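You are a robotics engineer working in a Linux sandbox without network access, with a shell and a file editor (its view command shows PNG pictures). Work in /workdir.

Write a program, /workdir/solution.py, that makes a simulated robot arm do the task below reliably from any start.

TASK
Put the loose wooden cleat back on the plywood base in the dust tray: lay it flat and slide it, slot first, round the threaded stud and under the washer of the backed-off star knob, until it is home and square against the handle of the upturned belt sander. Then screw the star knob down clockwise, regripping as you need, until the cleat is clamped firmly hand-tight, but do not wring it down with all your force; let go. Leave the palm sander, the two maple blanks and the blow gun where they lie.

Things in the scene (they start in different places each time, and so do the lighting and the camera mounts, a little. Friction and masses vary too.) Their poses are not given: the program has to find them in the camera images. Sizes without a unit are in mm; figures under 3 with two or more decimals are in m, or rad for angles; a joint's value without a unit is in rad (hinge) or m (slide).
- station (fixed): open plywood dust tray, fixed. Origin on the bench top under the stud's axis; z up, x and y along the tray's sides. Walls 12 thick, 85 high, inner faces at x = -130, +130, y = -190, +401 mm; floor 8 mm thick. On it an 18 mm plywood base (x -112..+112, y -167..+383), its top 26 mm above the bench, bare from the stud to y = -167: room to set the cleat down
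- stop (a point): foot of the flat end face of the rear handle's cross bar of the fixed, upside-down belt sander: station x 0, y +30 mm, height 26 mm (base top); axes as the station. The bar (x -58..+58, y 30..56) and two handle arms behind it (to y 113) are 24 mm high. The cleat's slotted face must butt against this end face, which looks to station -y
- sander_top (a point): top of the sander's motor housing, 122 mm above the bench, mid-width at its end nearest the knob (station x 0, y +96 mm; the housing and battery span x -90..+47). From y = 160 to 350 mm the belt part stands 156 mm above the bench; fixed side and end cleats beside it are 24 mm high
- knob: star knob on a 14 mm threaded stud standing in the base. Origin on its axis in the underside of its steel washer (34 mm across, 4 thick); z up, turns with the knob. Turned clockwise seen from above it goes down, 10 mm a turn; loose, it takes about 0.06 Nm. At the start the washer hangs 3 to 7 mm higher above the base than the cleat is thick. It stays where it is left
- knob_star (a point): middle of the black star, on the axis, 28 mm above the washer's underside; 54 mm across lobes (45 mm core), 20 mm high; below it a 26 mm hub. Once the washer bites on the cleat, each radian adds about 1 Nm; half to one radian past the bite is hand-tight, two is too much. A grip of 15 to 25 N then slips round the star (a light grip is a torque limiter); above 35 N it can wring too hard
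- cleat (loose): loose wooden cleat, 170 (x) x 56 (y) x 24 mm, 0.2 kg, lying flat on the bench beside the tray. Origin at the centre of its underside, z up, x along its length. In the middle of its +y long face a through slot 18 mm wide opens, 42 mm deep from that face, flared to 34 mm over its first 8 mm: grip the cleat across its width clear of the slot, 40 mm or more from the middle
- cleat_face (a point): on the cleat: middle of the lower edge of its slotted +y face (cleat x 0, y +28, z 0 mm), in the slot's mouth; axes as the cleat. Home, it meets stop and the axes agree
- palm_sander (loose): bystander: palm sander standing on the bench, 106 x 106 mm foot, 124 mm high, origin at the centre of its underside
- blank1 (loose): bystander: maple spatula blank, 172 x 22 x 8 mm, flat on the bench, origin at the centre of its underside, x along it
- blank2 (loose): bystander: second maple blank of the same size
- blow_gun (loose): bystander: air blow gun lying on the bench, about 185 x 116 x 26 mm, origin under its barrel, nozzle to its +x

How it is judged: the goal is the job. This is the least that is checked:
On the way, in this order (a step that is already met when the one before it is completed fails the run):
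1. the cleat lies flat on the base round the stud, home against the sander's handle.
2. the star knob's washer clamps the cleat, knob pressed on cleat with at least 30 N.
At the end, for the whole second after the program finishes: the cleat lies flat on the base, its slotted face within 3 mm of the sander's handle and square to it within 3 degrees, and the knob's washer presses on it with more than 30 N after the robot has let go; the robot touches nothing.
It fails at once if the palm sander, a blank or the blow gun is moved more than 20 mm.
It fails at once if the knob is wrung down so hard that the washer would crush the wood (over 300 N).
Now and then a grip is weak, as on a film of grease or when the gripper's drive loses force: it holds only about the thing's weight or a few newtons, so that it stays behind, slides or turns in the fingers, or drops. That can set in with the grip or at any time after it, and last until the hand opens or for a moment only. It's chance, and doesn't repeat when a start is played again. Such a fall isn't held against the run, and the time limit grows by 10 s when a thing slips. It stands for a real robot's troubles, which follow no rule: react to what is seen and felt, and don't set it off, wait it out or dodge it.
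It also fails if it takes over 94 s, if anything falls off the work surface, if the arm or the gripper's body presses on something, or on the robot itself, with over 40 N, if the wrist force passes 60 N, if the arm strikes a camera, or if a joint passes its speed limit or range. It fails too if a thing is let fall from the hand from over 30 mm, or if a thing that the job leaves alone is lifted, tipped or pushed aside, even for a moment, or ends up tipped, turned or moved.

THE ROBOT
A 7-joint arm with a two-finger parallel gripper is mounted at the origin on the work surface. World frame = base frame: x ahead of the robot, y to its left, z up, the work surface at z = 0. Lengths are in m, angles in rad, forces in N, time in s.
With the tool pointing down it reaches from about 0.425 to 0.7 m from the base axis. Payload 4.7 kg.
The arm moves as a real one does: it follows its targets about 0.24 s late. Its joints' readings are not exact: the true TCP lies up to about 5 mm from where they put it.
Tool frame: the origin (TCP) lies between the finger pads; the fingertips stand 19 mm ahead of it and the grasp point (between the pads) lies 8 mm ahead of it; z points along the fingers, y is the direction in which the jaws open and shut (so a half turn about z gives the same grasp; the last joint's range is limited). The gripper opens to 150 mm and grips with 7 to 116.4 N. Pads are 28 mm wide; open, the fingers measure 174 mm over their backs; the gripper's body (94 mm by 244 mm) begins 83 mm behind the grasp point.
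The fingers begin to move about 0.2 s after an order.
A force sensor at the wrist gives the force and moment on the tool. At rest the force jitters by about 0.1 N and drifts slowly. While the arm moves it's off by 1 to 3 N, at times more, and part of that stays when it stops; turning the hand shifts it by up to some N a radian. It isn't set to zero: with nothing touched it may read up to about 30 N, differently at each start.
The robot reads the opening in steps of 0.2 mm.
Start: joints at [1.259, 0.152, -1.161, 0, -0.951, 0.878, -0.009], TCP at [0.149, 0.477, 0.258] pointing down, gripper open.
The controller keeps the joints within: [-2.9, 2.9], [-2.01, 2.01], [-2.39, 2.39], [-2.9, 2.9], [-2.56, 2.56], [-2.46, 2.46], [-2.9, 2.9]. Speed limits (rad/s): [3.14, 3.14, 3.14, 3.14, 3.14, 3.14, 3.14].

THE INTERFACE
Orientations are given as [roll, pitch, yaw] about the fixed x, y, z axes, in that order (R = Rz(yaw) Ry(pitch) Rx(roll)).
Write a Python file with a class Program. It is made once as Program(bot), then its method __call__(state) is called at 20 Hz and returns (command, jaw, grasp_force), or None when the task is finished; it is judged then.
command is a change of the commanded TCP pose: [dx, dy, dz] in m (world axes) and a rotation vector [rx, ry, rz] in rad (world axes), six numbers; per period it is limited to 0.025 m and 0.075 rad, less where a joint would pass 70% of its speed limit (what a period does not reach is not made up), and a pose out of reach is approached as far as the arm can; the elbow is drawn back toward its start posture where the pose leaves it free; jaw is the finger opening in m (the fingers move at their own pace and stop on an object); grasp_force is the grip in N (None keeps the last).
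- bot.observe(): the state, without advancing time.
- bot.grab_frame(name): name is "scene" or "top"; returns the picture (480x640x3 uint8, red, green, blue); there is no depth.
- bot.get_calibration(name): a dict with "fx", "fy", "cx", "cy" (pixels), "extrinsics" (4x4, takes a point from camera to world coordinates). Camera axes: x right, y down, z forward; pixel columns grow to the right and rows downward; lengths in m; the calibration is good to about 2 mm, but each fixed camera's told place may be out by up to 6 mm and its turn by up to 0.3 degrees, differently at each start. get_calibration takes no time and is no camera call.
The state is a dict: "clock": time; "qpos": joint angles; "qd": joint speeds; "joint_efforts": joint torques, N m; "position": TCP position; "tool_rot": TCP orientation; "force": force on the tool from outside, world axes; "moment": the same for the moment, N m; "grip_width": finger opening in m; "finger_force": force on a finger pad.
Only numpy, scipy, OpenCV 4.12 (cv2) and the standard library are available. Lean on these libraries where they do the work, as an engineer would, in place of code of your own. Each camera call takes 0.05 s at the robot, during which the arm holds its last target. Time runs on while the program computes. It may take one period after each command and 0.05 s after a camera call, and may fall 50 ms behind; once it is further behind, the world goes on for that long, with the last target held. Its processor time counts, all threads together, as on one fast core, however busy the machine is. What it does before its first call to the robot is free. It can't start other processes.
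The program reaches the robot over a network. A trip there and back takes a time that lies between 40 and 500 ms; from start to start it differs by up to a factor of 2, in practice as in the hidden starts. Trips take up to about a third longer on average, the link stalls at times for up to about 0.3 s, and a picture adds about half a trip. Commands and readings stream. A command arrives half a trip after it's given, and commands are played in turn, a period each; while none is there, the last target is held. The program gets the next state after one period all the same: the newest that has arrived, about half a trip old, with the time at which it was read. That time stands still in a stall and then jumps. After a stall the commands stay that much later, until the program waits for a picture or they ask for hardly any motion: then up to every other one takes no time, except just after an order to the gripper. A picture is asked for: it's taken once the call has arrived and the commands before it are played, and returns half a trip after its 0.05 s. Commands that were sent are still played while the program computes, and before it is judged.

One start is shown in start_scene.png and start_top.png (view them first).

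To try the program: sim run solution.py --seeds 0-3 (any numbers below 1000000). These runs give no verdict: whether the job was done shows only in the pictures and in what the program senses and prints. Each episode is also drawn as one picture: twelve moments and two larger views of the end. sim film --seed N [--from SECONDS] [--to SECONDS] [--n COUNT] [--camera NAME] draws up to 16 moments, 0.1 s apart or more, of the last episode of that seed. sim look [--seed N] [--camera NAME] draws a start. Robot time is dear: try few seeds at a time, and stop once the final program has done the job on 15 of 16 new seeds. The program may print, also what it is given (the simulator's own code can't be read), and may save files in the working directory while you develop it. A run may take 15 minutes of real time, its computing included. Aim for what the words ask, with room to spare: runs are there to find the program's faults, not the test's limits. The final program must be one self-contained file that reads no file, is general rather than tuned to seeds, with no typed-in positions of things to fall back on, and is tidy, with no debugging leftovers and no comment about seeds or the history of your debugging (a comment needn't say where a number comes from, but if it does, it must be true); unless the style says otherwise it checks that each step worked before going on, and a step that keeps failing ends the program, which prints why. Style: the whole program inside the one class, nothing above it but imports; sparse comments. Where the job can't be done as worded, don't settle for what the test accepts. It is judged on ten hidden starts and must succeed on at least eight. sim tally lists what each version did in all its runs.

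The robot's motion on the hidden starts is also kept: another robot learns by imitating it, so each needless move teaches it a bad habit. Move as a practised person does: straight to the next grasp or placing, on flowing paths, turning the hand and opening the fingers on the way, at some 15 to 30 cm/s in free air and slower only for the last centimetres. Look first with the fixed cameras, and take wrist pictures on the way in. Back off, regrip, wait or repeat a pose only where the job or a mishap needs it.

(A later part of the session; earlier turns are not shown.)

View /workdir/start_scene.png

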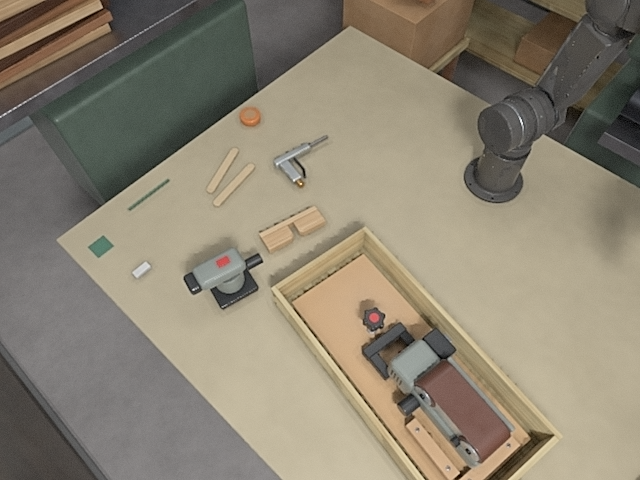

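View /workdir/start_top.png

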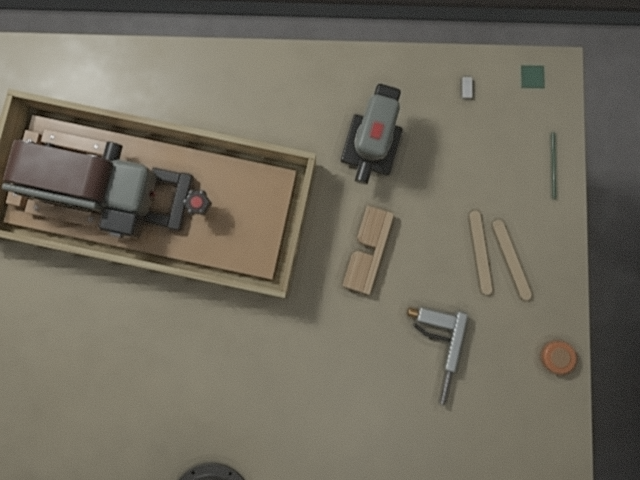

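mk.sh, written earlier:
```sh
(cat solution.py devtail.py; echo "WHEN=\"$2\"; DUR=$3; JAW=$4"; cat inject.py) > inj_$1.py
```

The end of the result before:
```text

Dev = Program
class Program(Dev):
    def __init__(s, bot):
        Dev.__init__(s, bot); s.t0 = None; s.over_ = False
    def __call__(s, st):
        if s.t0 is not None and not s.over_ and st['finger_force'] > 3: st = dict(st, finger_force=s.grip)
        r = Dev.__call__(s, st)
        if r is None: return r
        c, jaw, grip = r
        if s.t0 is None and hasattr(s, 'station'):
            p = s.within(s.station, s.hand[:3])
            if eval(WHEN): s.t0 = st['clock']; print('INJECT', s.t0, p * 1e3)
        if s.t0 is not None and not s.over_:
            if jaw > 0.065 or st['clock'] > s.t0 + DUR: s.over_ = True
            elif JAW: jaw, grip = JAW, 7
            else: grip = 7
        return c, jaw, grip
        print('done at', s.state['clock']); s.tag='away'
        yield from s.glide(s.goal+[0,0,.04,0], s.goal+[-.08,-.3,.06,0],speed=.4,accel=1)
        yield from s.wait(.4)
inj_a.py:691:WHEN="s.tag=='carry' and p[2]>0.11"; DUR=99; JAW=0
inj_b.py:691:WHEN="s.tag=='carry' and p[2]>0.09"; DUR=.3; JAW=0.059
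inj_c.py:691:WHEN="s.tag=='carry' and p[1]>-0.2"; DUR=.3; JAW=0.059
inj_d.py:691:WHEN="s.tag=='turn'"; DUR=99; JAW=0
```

```bash
cd /workdir && sh mk.sh a "s.tag=='carry' and p[2]>0.11" 99 0 && sim run inj_a.py --seeds 14
```

```text
seed 14: ran (39.89 s, 1.7 s of it while the program computed)
  peaks (forces smoothed over 0.04 s; joint_speed as a share of its limit): {'wrist_N': 22.3, 'joint_speed': 0.45}
  printed:
    INJECT 7.4167 [-223.3 -363.1  113.5]
    Mishap: the cleat is turning in the fingers
    held [-0.6 -5.8  3.1] short -0.9
    peak 0.80 q7 1.27
    done at 36.6333
    FINAL [-1.4  3.5] -0.4
    data/r_19647262.pkl
seed 14 drawn, picture: /workdir/pics/film_49_14.png
1 run
```

```bash
cd /workdir && sim run solution.py --seeds 100-103
```

```text
seed 100: ran (22.47 s, 0.39 s of it while the program computed)
  peaks (forces smoothed over 0.04 s; joint_speed as a share of its limit): {'wrist_N': 16.23, 'joint_speed': 0.45}
seed 101: ran (21.11 s, 0.51 s of it while the program computed)
  peaks (forces smoothed over 0.04 s; joint_speed as a share of its limit): {'wrist_N': 16.88, 'joint_speed': 0.45}
seed 102: ran (22.37 s, 0.55 s of it while the program computed)
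  peaks (forces smoothed over 0.04 s; joint_speed as a share of its limit): {'wrist_N': 25.72, 'joint_speed': 0.45}
seed 103: ran (22.27 s, 0.45 s of it while the program computed)
  peaks (forces smoothed over 0.04 s; joint_speed as a share of its limit): {'wrist_N': 15.51, 'joint_speed': 0.44}
seed 100 drawn, picture: /workdir/pics/film_53_100.png
seed 101 drawn, picture: /workdir/pics/film_53_101.png
seed 102 drawn, picture: /workdir/pics/film_53_102.png
seed 103 drawn, picture: /workdir/pics/film_53_103.png
4 run
```

```bash
cd /workdir && cat > ends.py <<'E'
import sys,glob,cv2,numpy as np
ims=[]
for s in sys.argv[1:]:
    f=sorted(glob.glob(f'pics/film_*_{s}.png'),key=lambda x:int(x.split('_')[1]))[-1]
    im=cv2.imread(f)[675:].copy(); cv2.putText(im,s,(520,30),0,1,(0,255,255),2); ims.append(im)
cv2.imwrite('pics/ends.png',np.vstack(ims))
E
python3 ends.py 100 101 102 103
```

View /workdir/pics/ends.png

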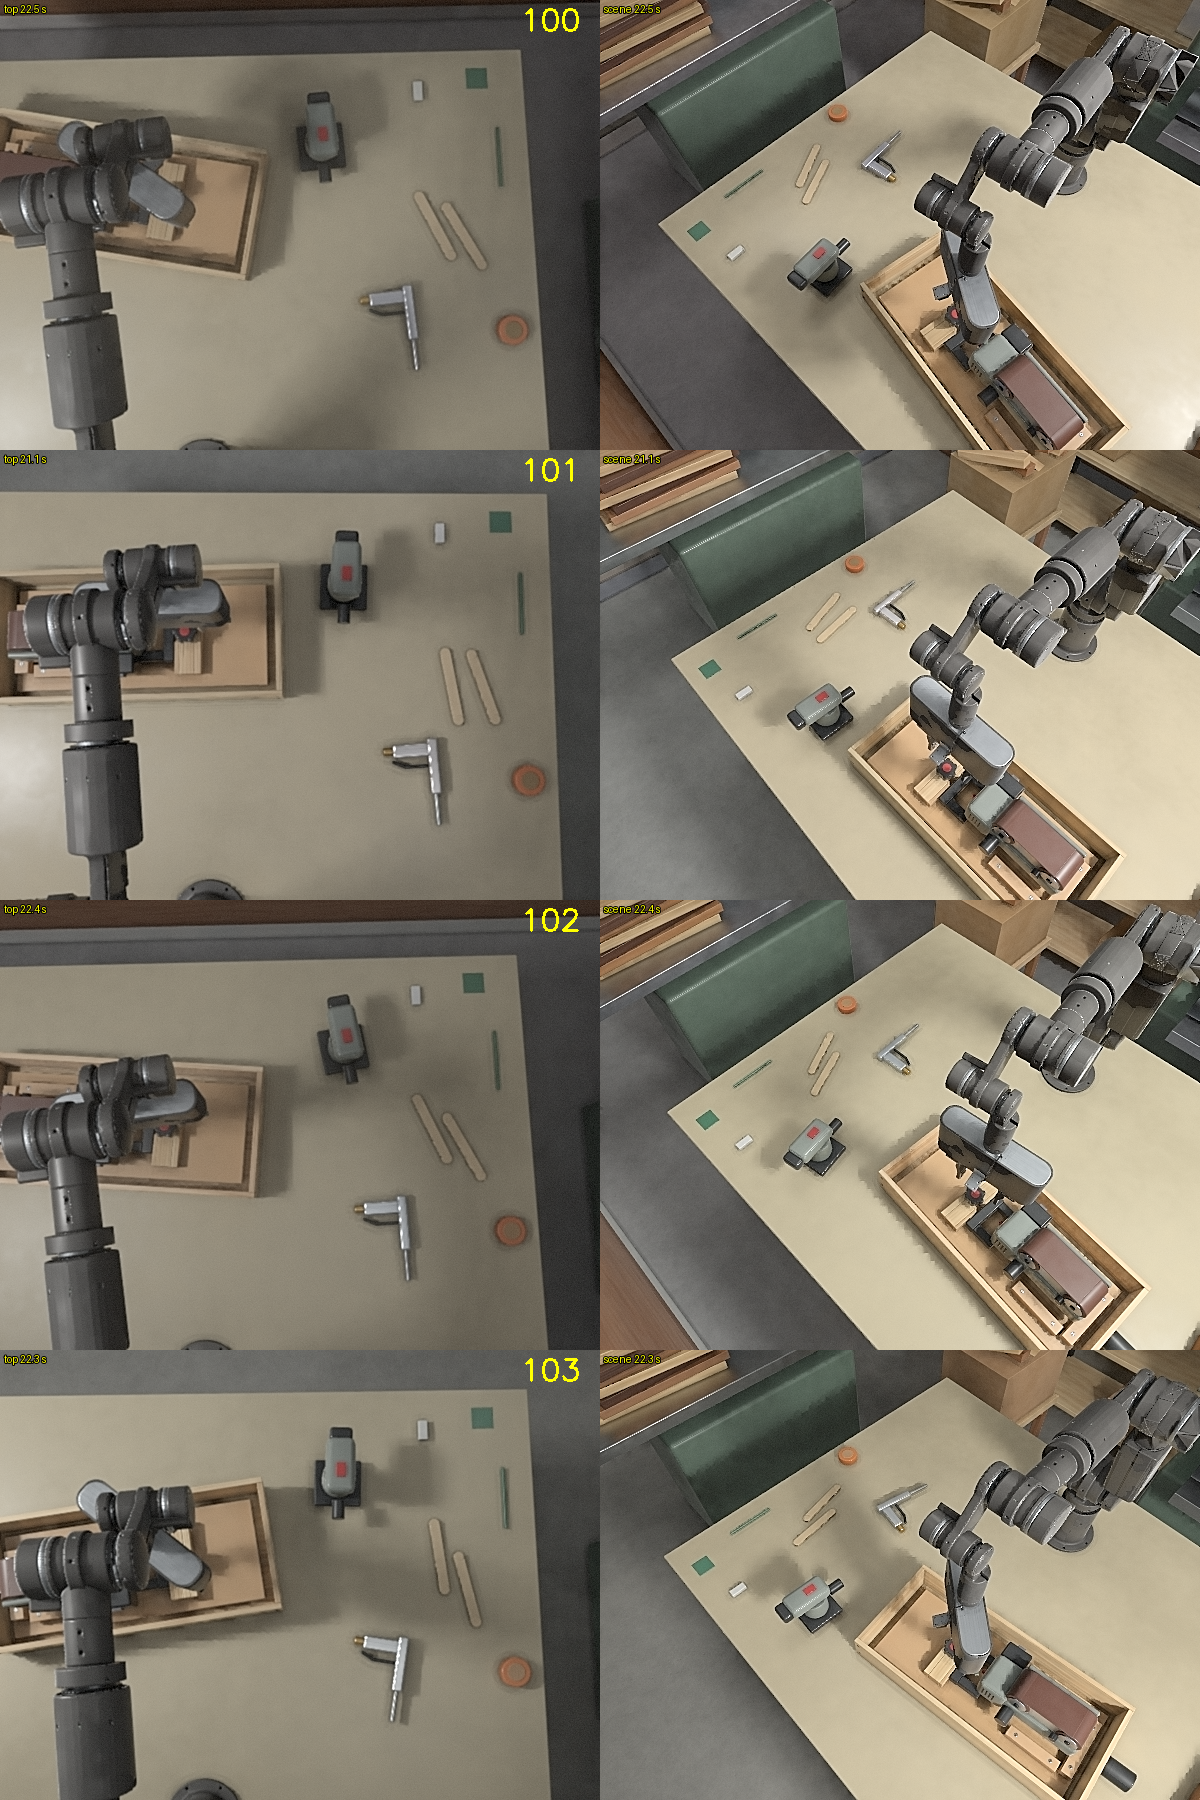

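```bash
cd /workdir && sim run solution.py --seeds 104-109 | grep -v drawn
```

```text
seed 104: ran (22.0 s, 0.32 s of it while the program computed)
  peaks (forces smoothed over 0.04 s; joint_speed as a share of its limit): {'wrist_N': 15.4, 'joint_speed': 0.45}
seed 105: ran (25.26 s, 0.58 s of it while the program computed)
  peaks (forces smoothed over 0.04 s; joint_speed as a share of its limit): {'wrist_N': 21.3, 'joint_speed': 0.45}
seed 106: ran (23.42 s, 0.48 s of it while the program computed)
  peaks (forces smoothed over 0.04 s; joint_speed as a share of its limit): {'wrist_N': 24.38, 'joint_speed': 0.44}
seed 107: ran (31.83 s, 0.56 s of it while the program computed)
  peaks (forces smoothed over 0.04 s; joint_speed as a share of its limit): {'wrist_N': 27.82, 'joint_speed': 0.45}
  printed:
    The cleat is not home, -3 mm short by touch
seed 108: ran (25.05 s, 0.15 s of it while the program computed)
  peaks (forces smoothed over 0.04 s; joint_speed as a share of its limit): {'wrist_N': 21.7, 'joint_speed': 0.44}
seed 109: ran (23.21 s, 0.31 s of it while the program computed)
  peaks (forces smoothed over 0.04 s; joint_speed as a share of its limit): {'wrist_N': 23.66, 'joint_speed': 0.45}
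6 run
```

```bash
cd /workdir && python3 ends.py 104 105 106 107 108 109; sim film --seed 107 --from 11 --to 24 --n 16 --camera scene
```

View /workdir/pics/ends.png

```text
picture: /workdir/pics/part_5_107.png
```

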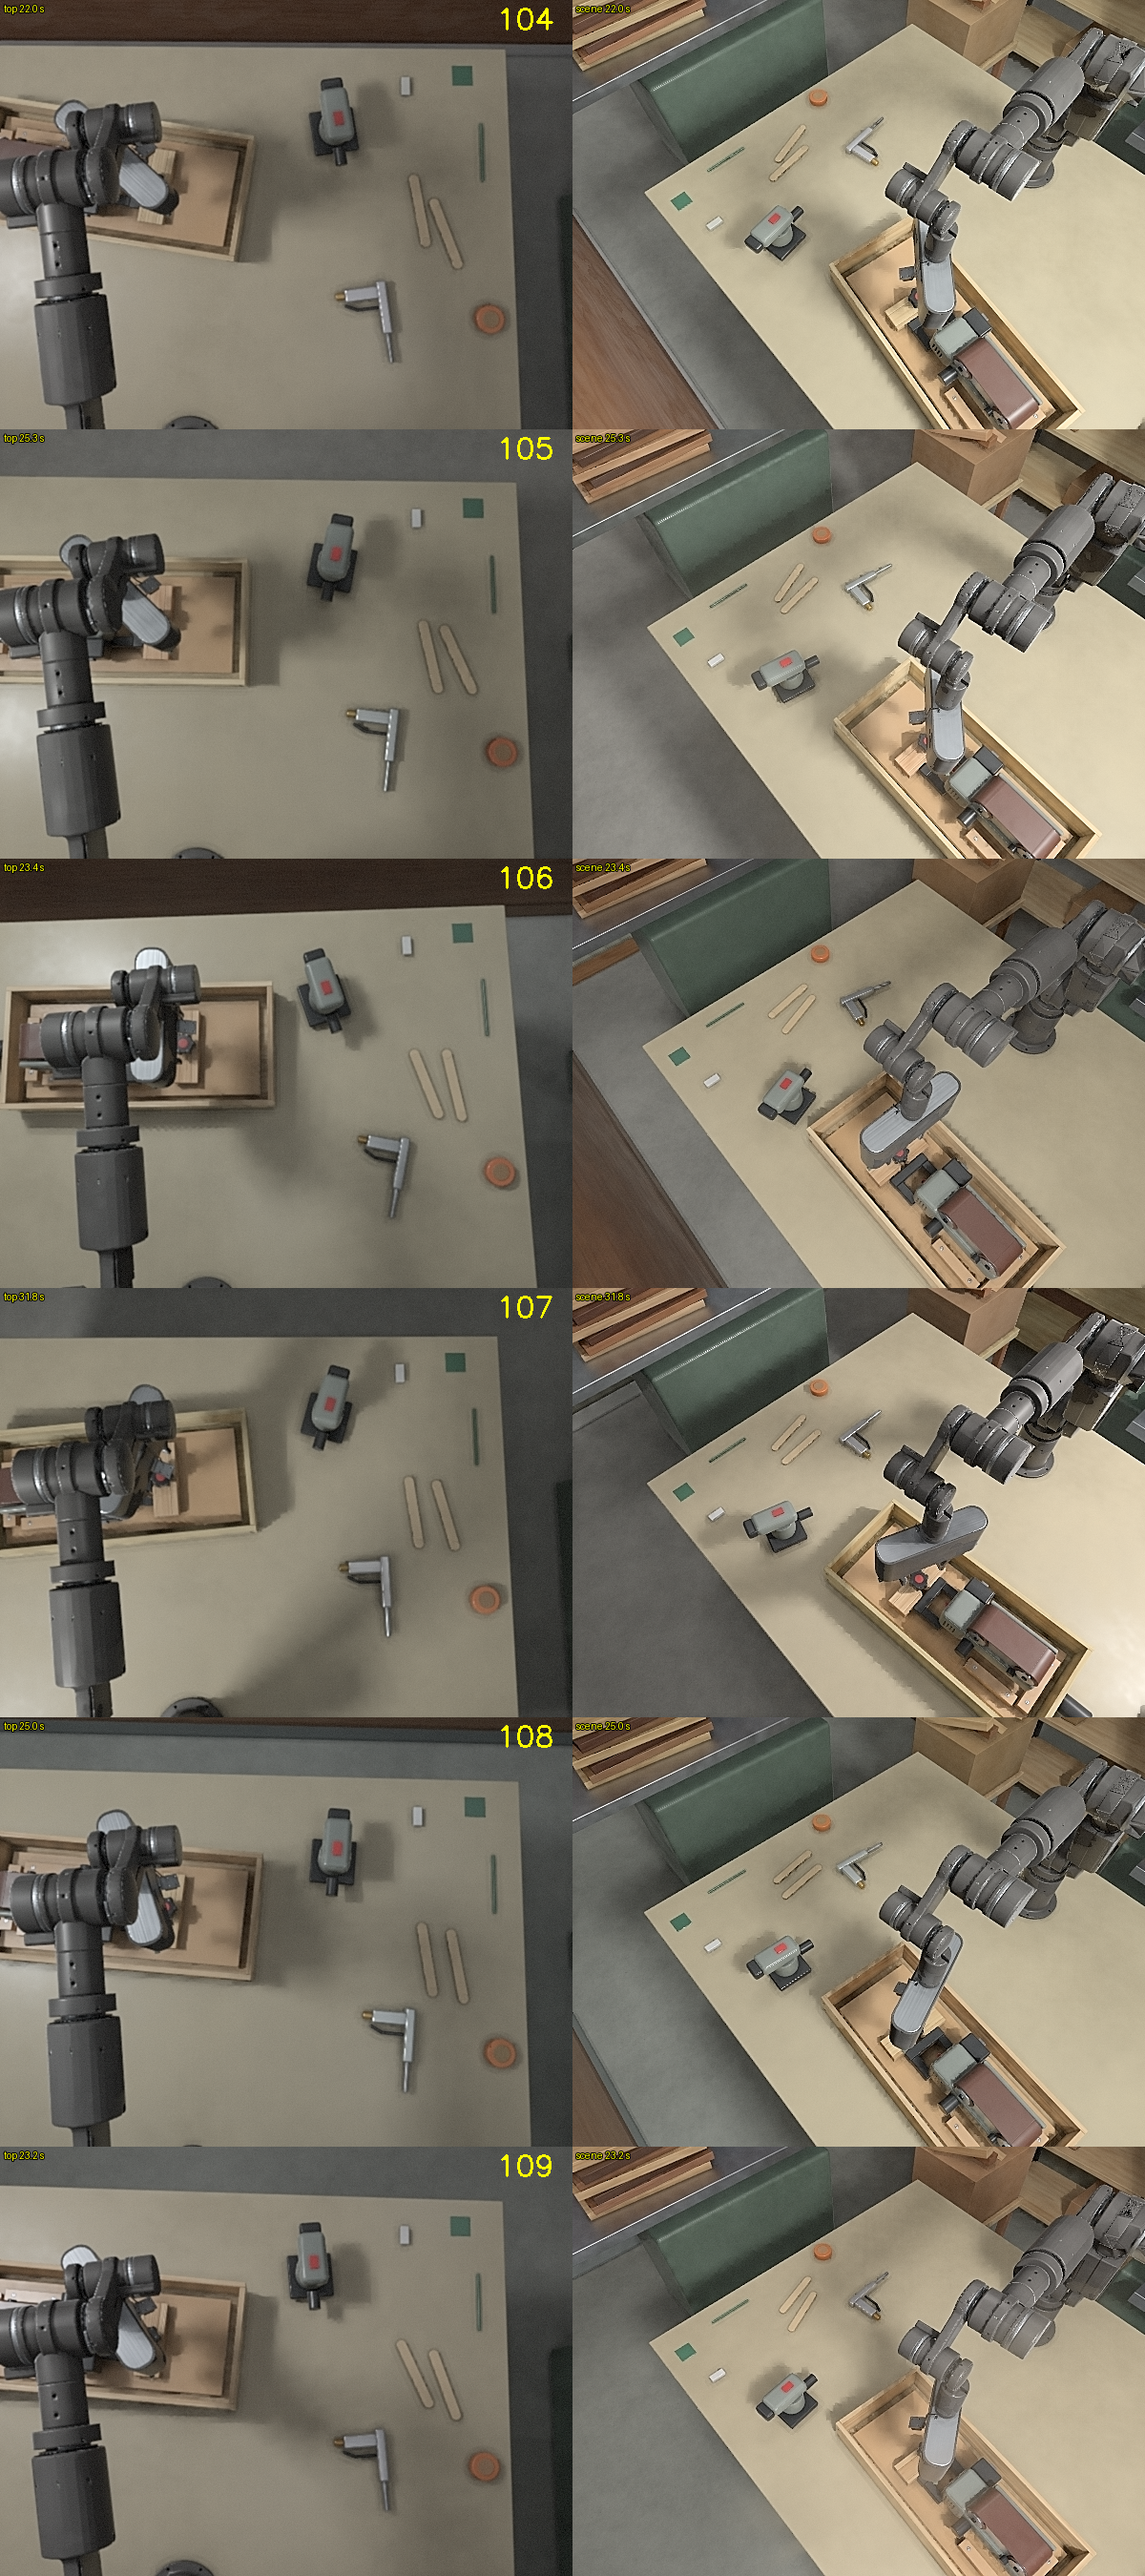

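View /workdir/pics/part_5_107.png

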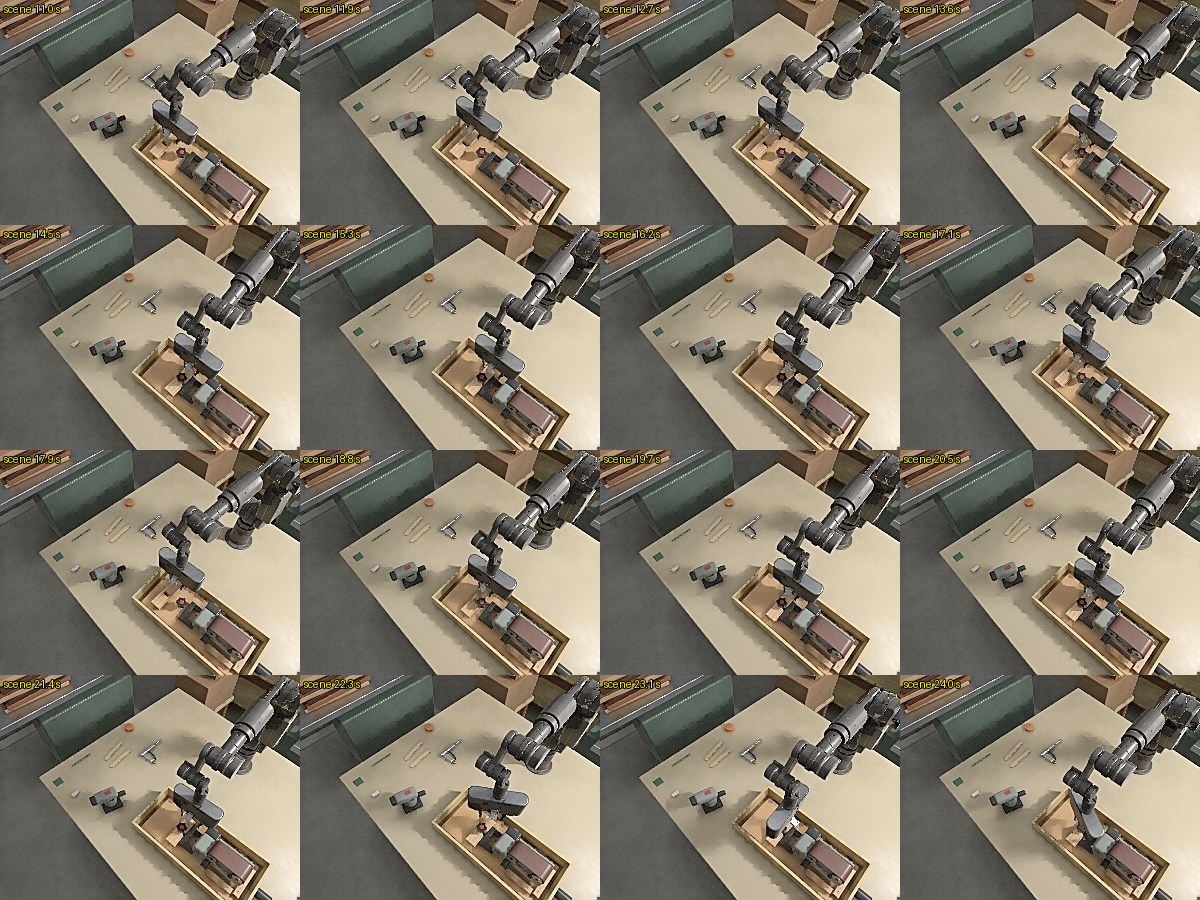

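```bash
cd /workdir && sim run solution.py --seeds 110-115 | grep -v drawn; python3 ends.py 110 111 112 113 114 115
(cat solution.py devtail.py; cat <<'E'
def _home(s):
    c = s.sight(s.BASE, 0.2)
    g = s.HOME - s.within(s.station, s.place(c, [[-.058,0,0],[0, 0, 0], [0.058, 0, 0]]))[:, 1]
    print('gaps', g*1e3); return g[1:].max() < 0.0025
Program.is_home = _home
E
) > dev.py; sim run dev.py --seeds 107
```

View /workdir/pics/ends.png

```text
seed 110: ran (24.71 s, 0.35 s of it while the program computed)
  peaks (forces smoothed over 0.04 s; joint_speed as a share of its limit): {'wrist_N': 19.94, 'joint_speed': 0.45}
seed 111: ran (38.77 s, 1.73 s of it while the program computed)
  peaks (forces smoothed over 0.04 s; joint_speed as a share of its limit): {'wrist_N': 21.06, 'joint_speed': 0.55}
  printed:
    Mishap: the cleat has left the fingers
seed 112: ran (24.3 s, 0.23 s of it while the program computed)
  peaks (forces smoothed over 0.04 s; joint_speed as a share of its limit): {'wrist_N': 15.41, 'joint_speed': 0.45}
seed 113: ran (22.79 s, 0.33 s of it while the program computed)
  peaks (forces smoothed over 0.04 s; joint_speed as a share of its limit): {'wrist_N': 16.13, 'joint_speed': 0.45}
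seed 114: ran (21.27 s, 0.38 s of it while the program computed)
  peaks (forces smoothed over 0.04 s; joint_speed as a share of its limit): {'wrist_N': 16.57, 'joint_speed': 0.45}
seed 115: ran (25.54 s, 0.33 s of it while the program computed)
  peaks (forces smoothed over 0.04 s; joint_speed as a share of its limit): {'wrist_N': 21.0, 'joint_speed': 0.44}
6 run
seed 107: ran (27.76 s, 0.53 s of it while the program computed)
  peaks (forces smoothed over 0.04 s; joint_speed as a share of its limit): {'wrist_N': 21.99, 'joint_speed': 0.44}
  printed:
    held [ 0.6  3.7 -0.5] short -1.7
    gaps [-1.  -0.4  0.2]
    peak 1.10 q7 1.95
    done at 24.5083
    FINAL [1.4 2.4] -0.4
    data/r_19919862.pkl
seed 107 drawn, picture: /workdir/pics/film_66_107.png
1 run
```

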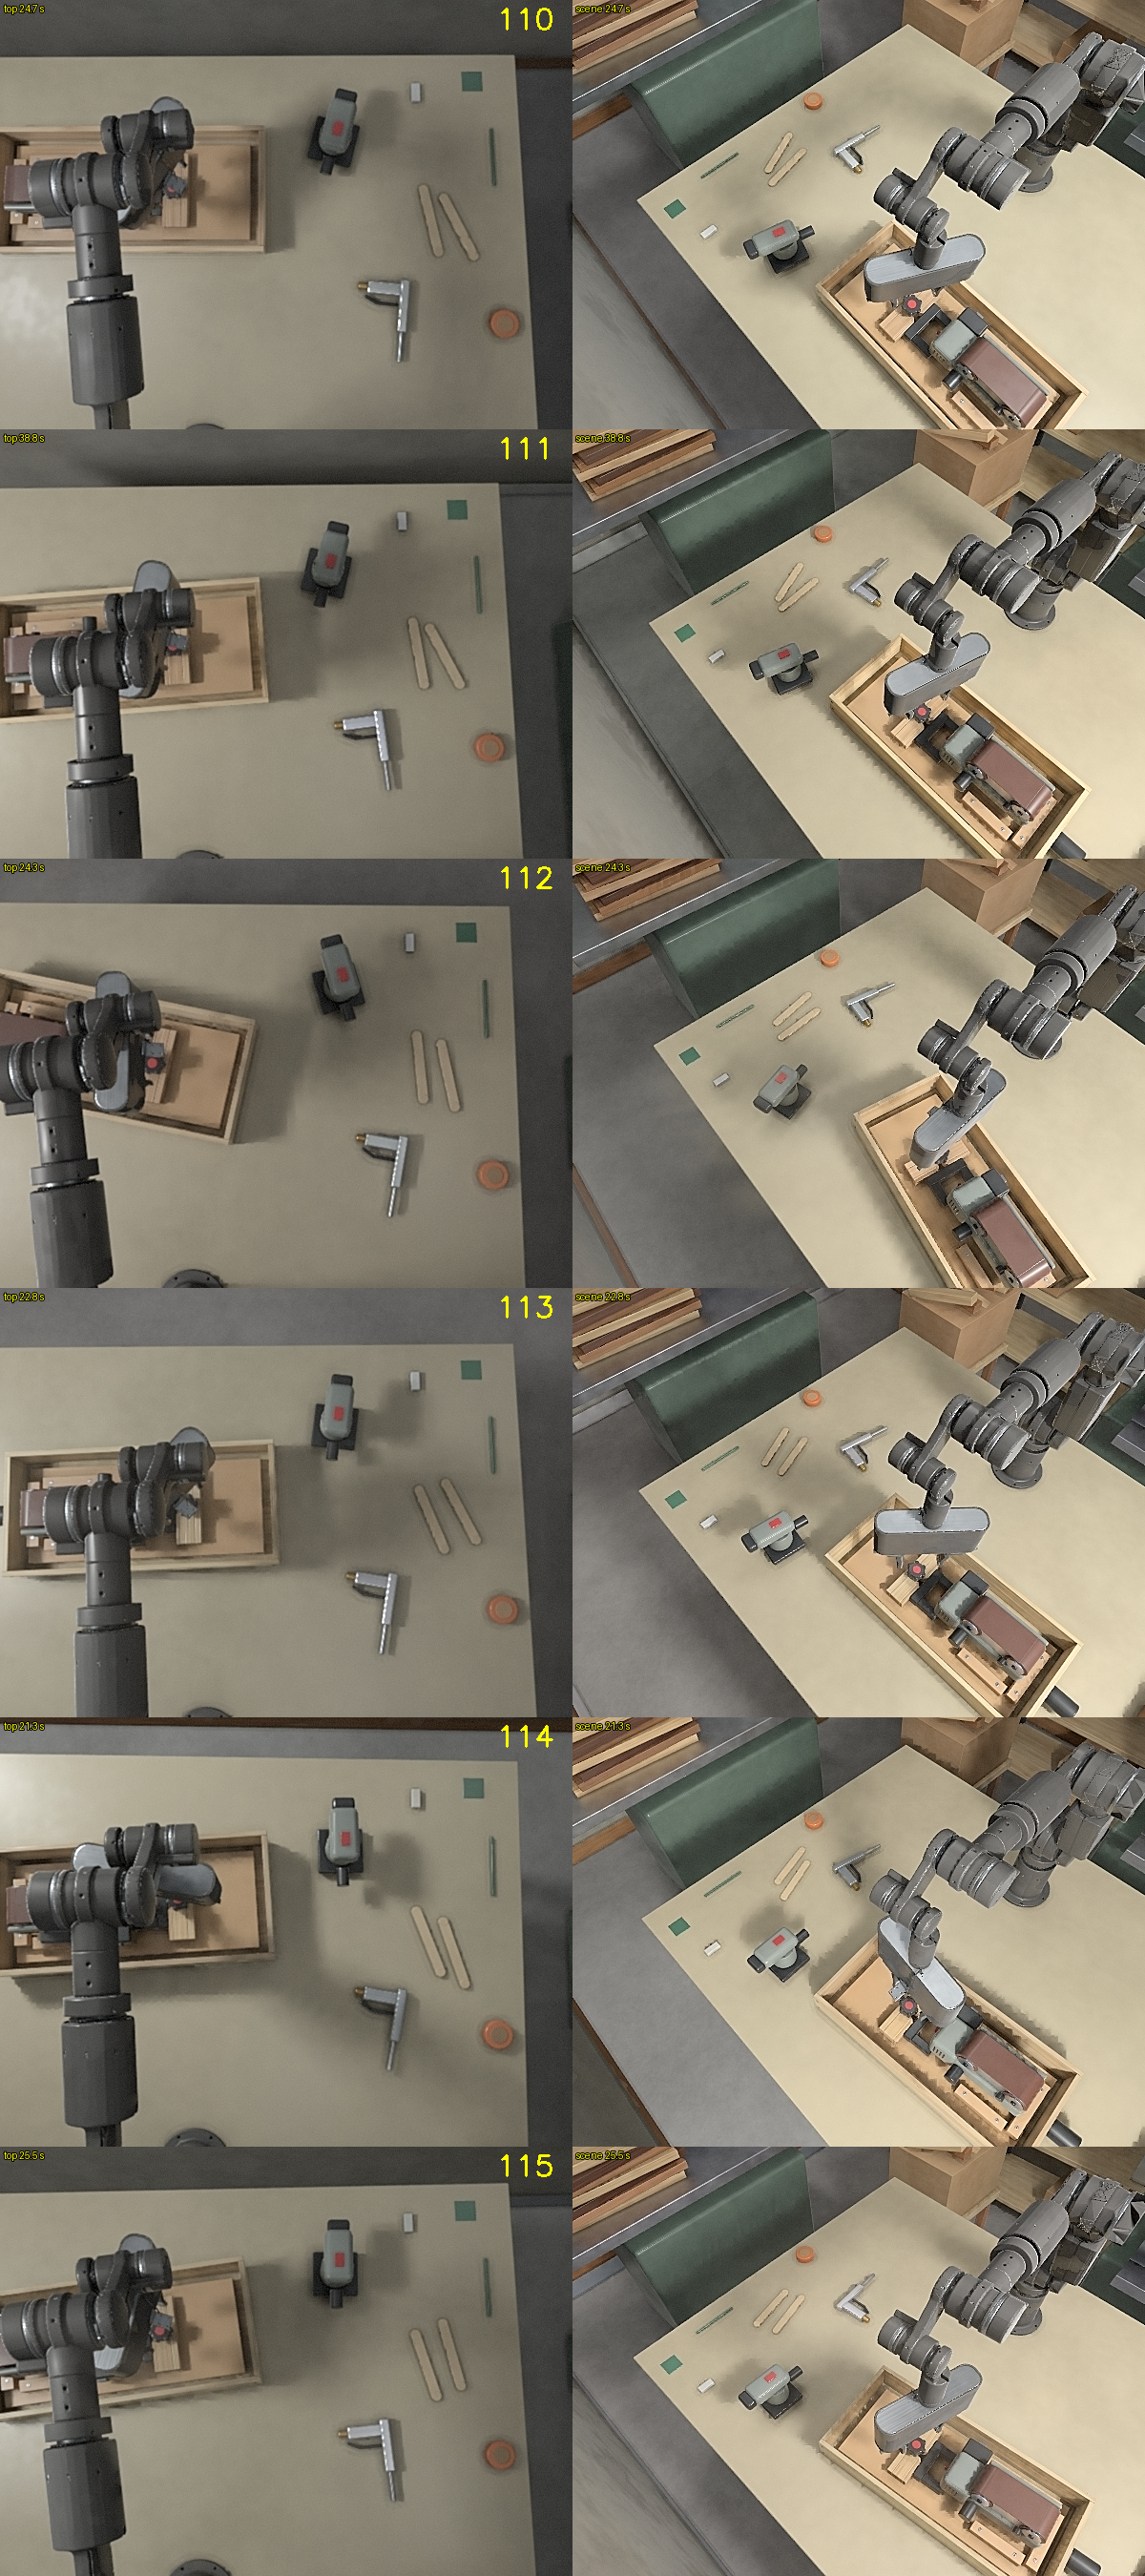

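```bash
cd /workdir && sim film --seed 111 --from 6 --to 10.5 --n 16 --camera scene; sim tally | tail -5; python3 -m pyflakes solution.py 2>&1 | head -3; grep -n "#" solution.py
```

```text
picture: /workdir/pics/part_6_111.png
version 15, inj_c.py: 1 runs, on seeds 12; peak wrist force 48 N, highest fall 25 mm, largest shift of a thing to be left alone 0 mm
version 16, dev.py: 4 runs, on seeds 20-23; peak wrist force 26 N, highest fall 0 mm, largest shift of a thing to be left alone 0 mm
version 17, inj_a.py: 1 runs, on seeds 14; peak wrist force 22 N, highest fall 0 mm, largest shift of a thing to be left alone 0 mm
version 18, solution.py as it stands: 16 runs, on seeds 100-115; peak wrist force 28 N, highest fall 19 mm, largest shift of a thing to be left alone 6 mm
version 19, dev.py: 1 runs, on seeds 107; peak wrist force 22 N, highest fall 0 mm, largest shift of a thing to be left alone 0 mm
22:    RUNWAY, WASHER, HOME = -0.098, -0.048, 0.002  # station y of the cleat's centre
23:    END_GRIP = -0.079  # this far out, the leading finger passes beside the handle's bar
61:    # The job
105:        # Drawing the cleat in as it rises keeps its far end off whatever stands behind it.
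191:        # The hand dips as it sets off, so the cleat comes down only before the washer.
195:            # The flare needs a firmer push to guide the stud in than the handle needs to be felt.
227:        # Wound back this far, the wrist can run the knob down in one stroke.
264:            # Lobes that run past the pads work the fingers in and out.
276:    # Motion
346:    # Touch
399:    # Vision
451:        # The side walls fix x as well as the knob does; along the tray the knob is the nearer mark.
465:            cleat[2] += np.pi  # the knob hides the slot
597:    # Geometry
```

View /workdir/pics/part_6_111.png

View /workdir/pics/film_65_111.png

```bash
cd /workdir && ls pics | grep _1[01][0-9]
```

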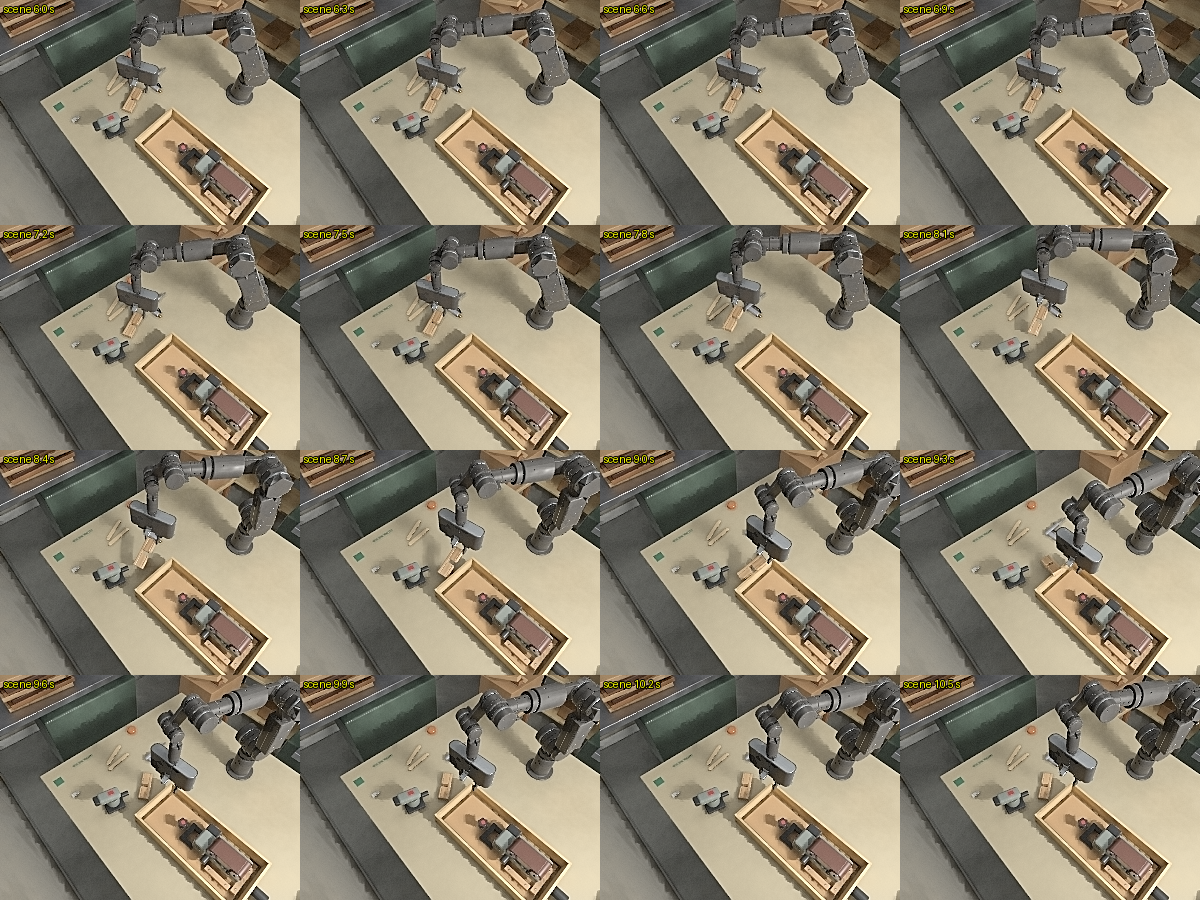

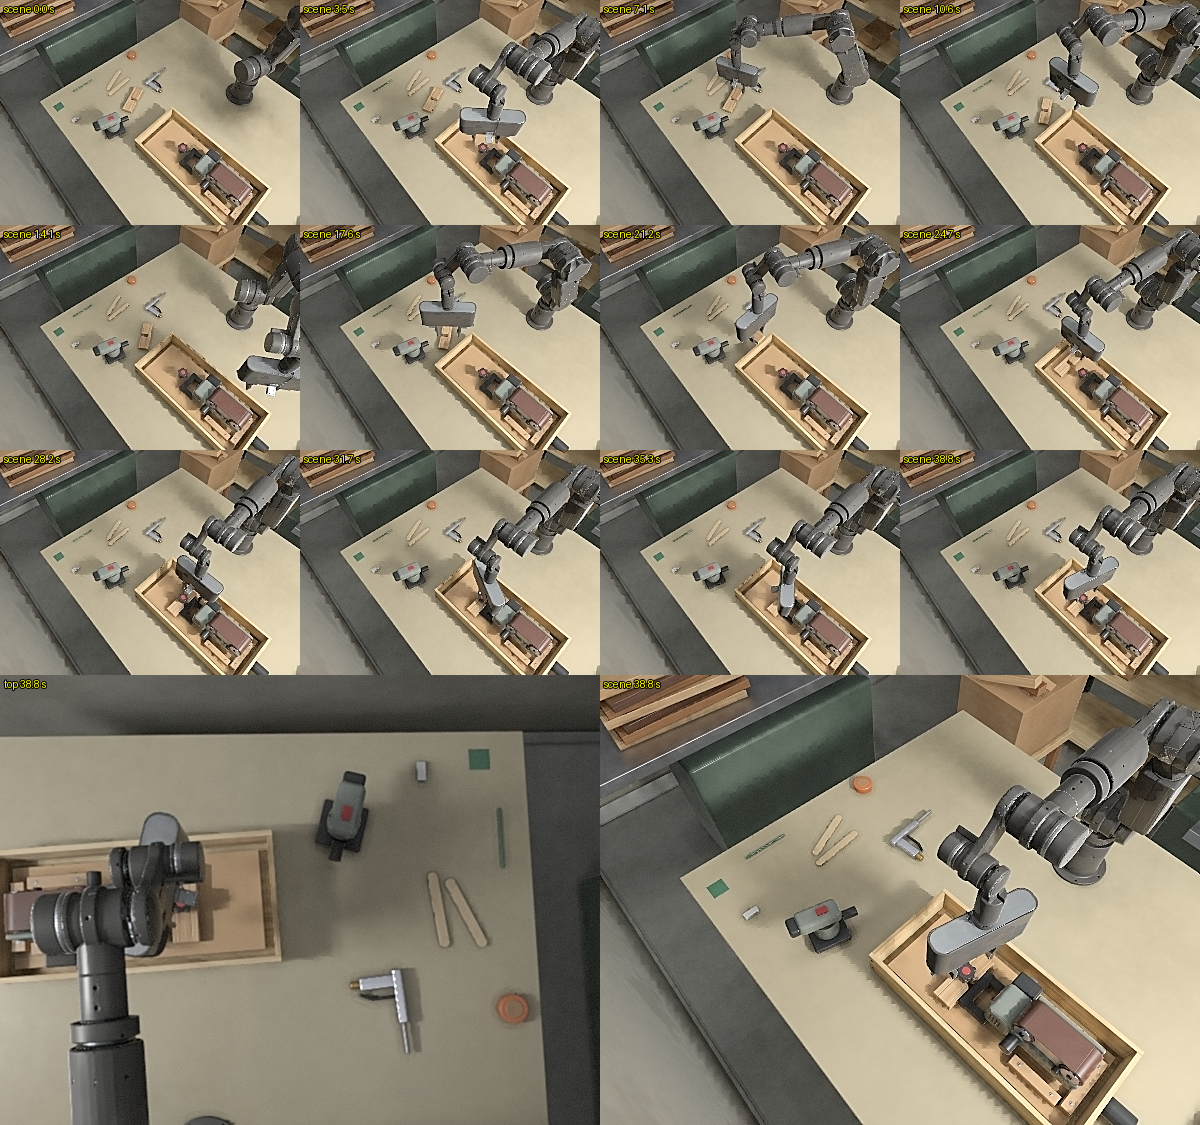

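```text
film_53_100.png
film_53_101.png
film_53_102.png
film_53_103.png
film_59_104.png
film_59_105.png
film_59_106.png
film_59_107.png
film_59_108.png
film_59_109.png
film_65_110.png
film_65_111.png
film_65_112.png
film_65_113.png
film_65_114.png
film_65_115.png
film_66_107.png
part_5_107.png
part_6_111.png
```

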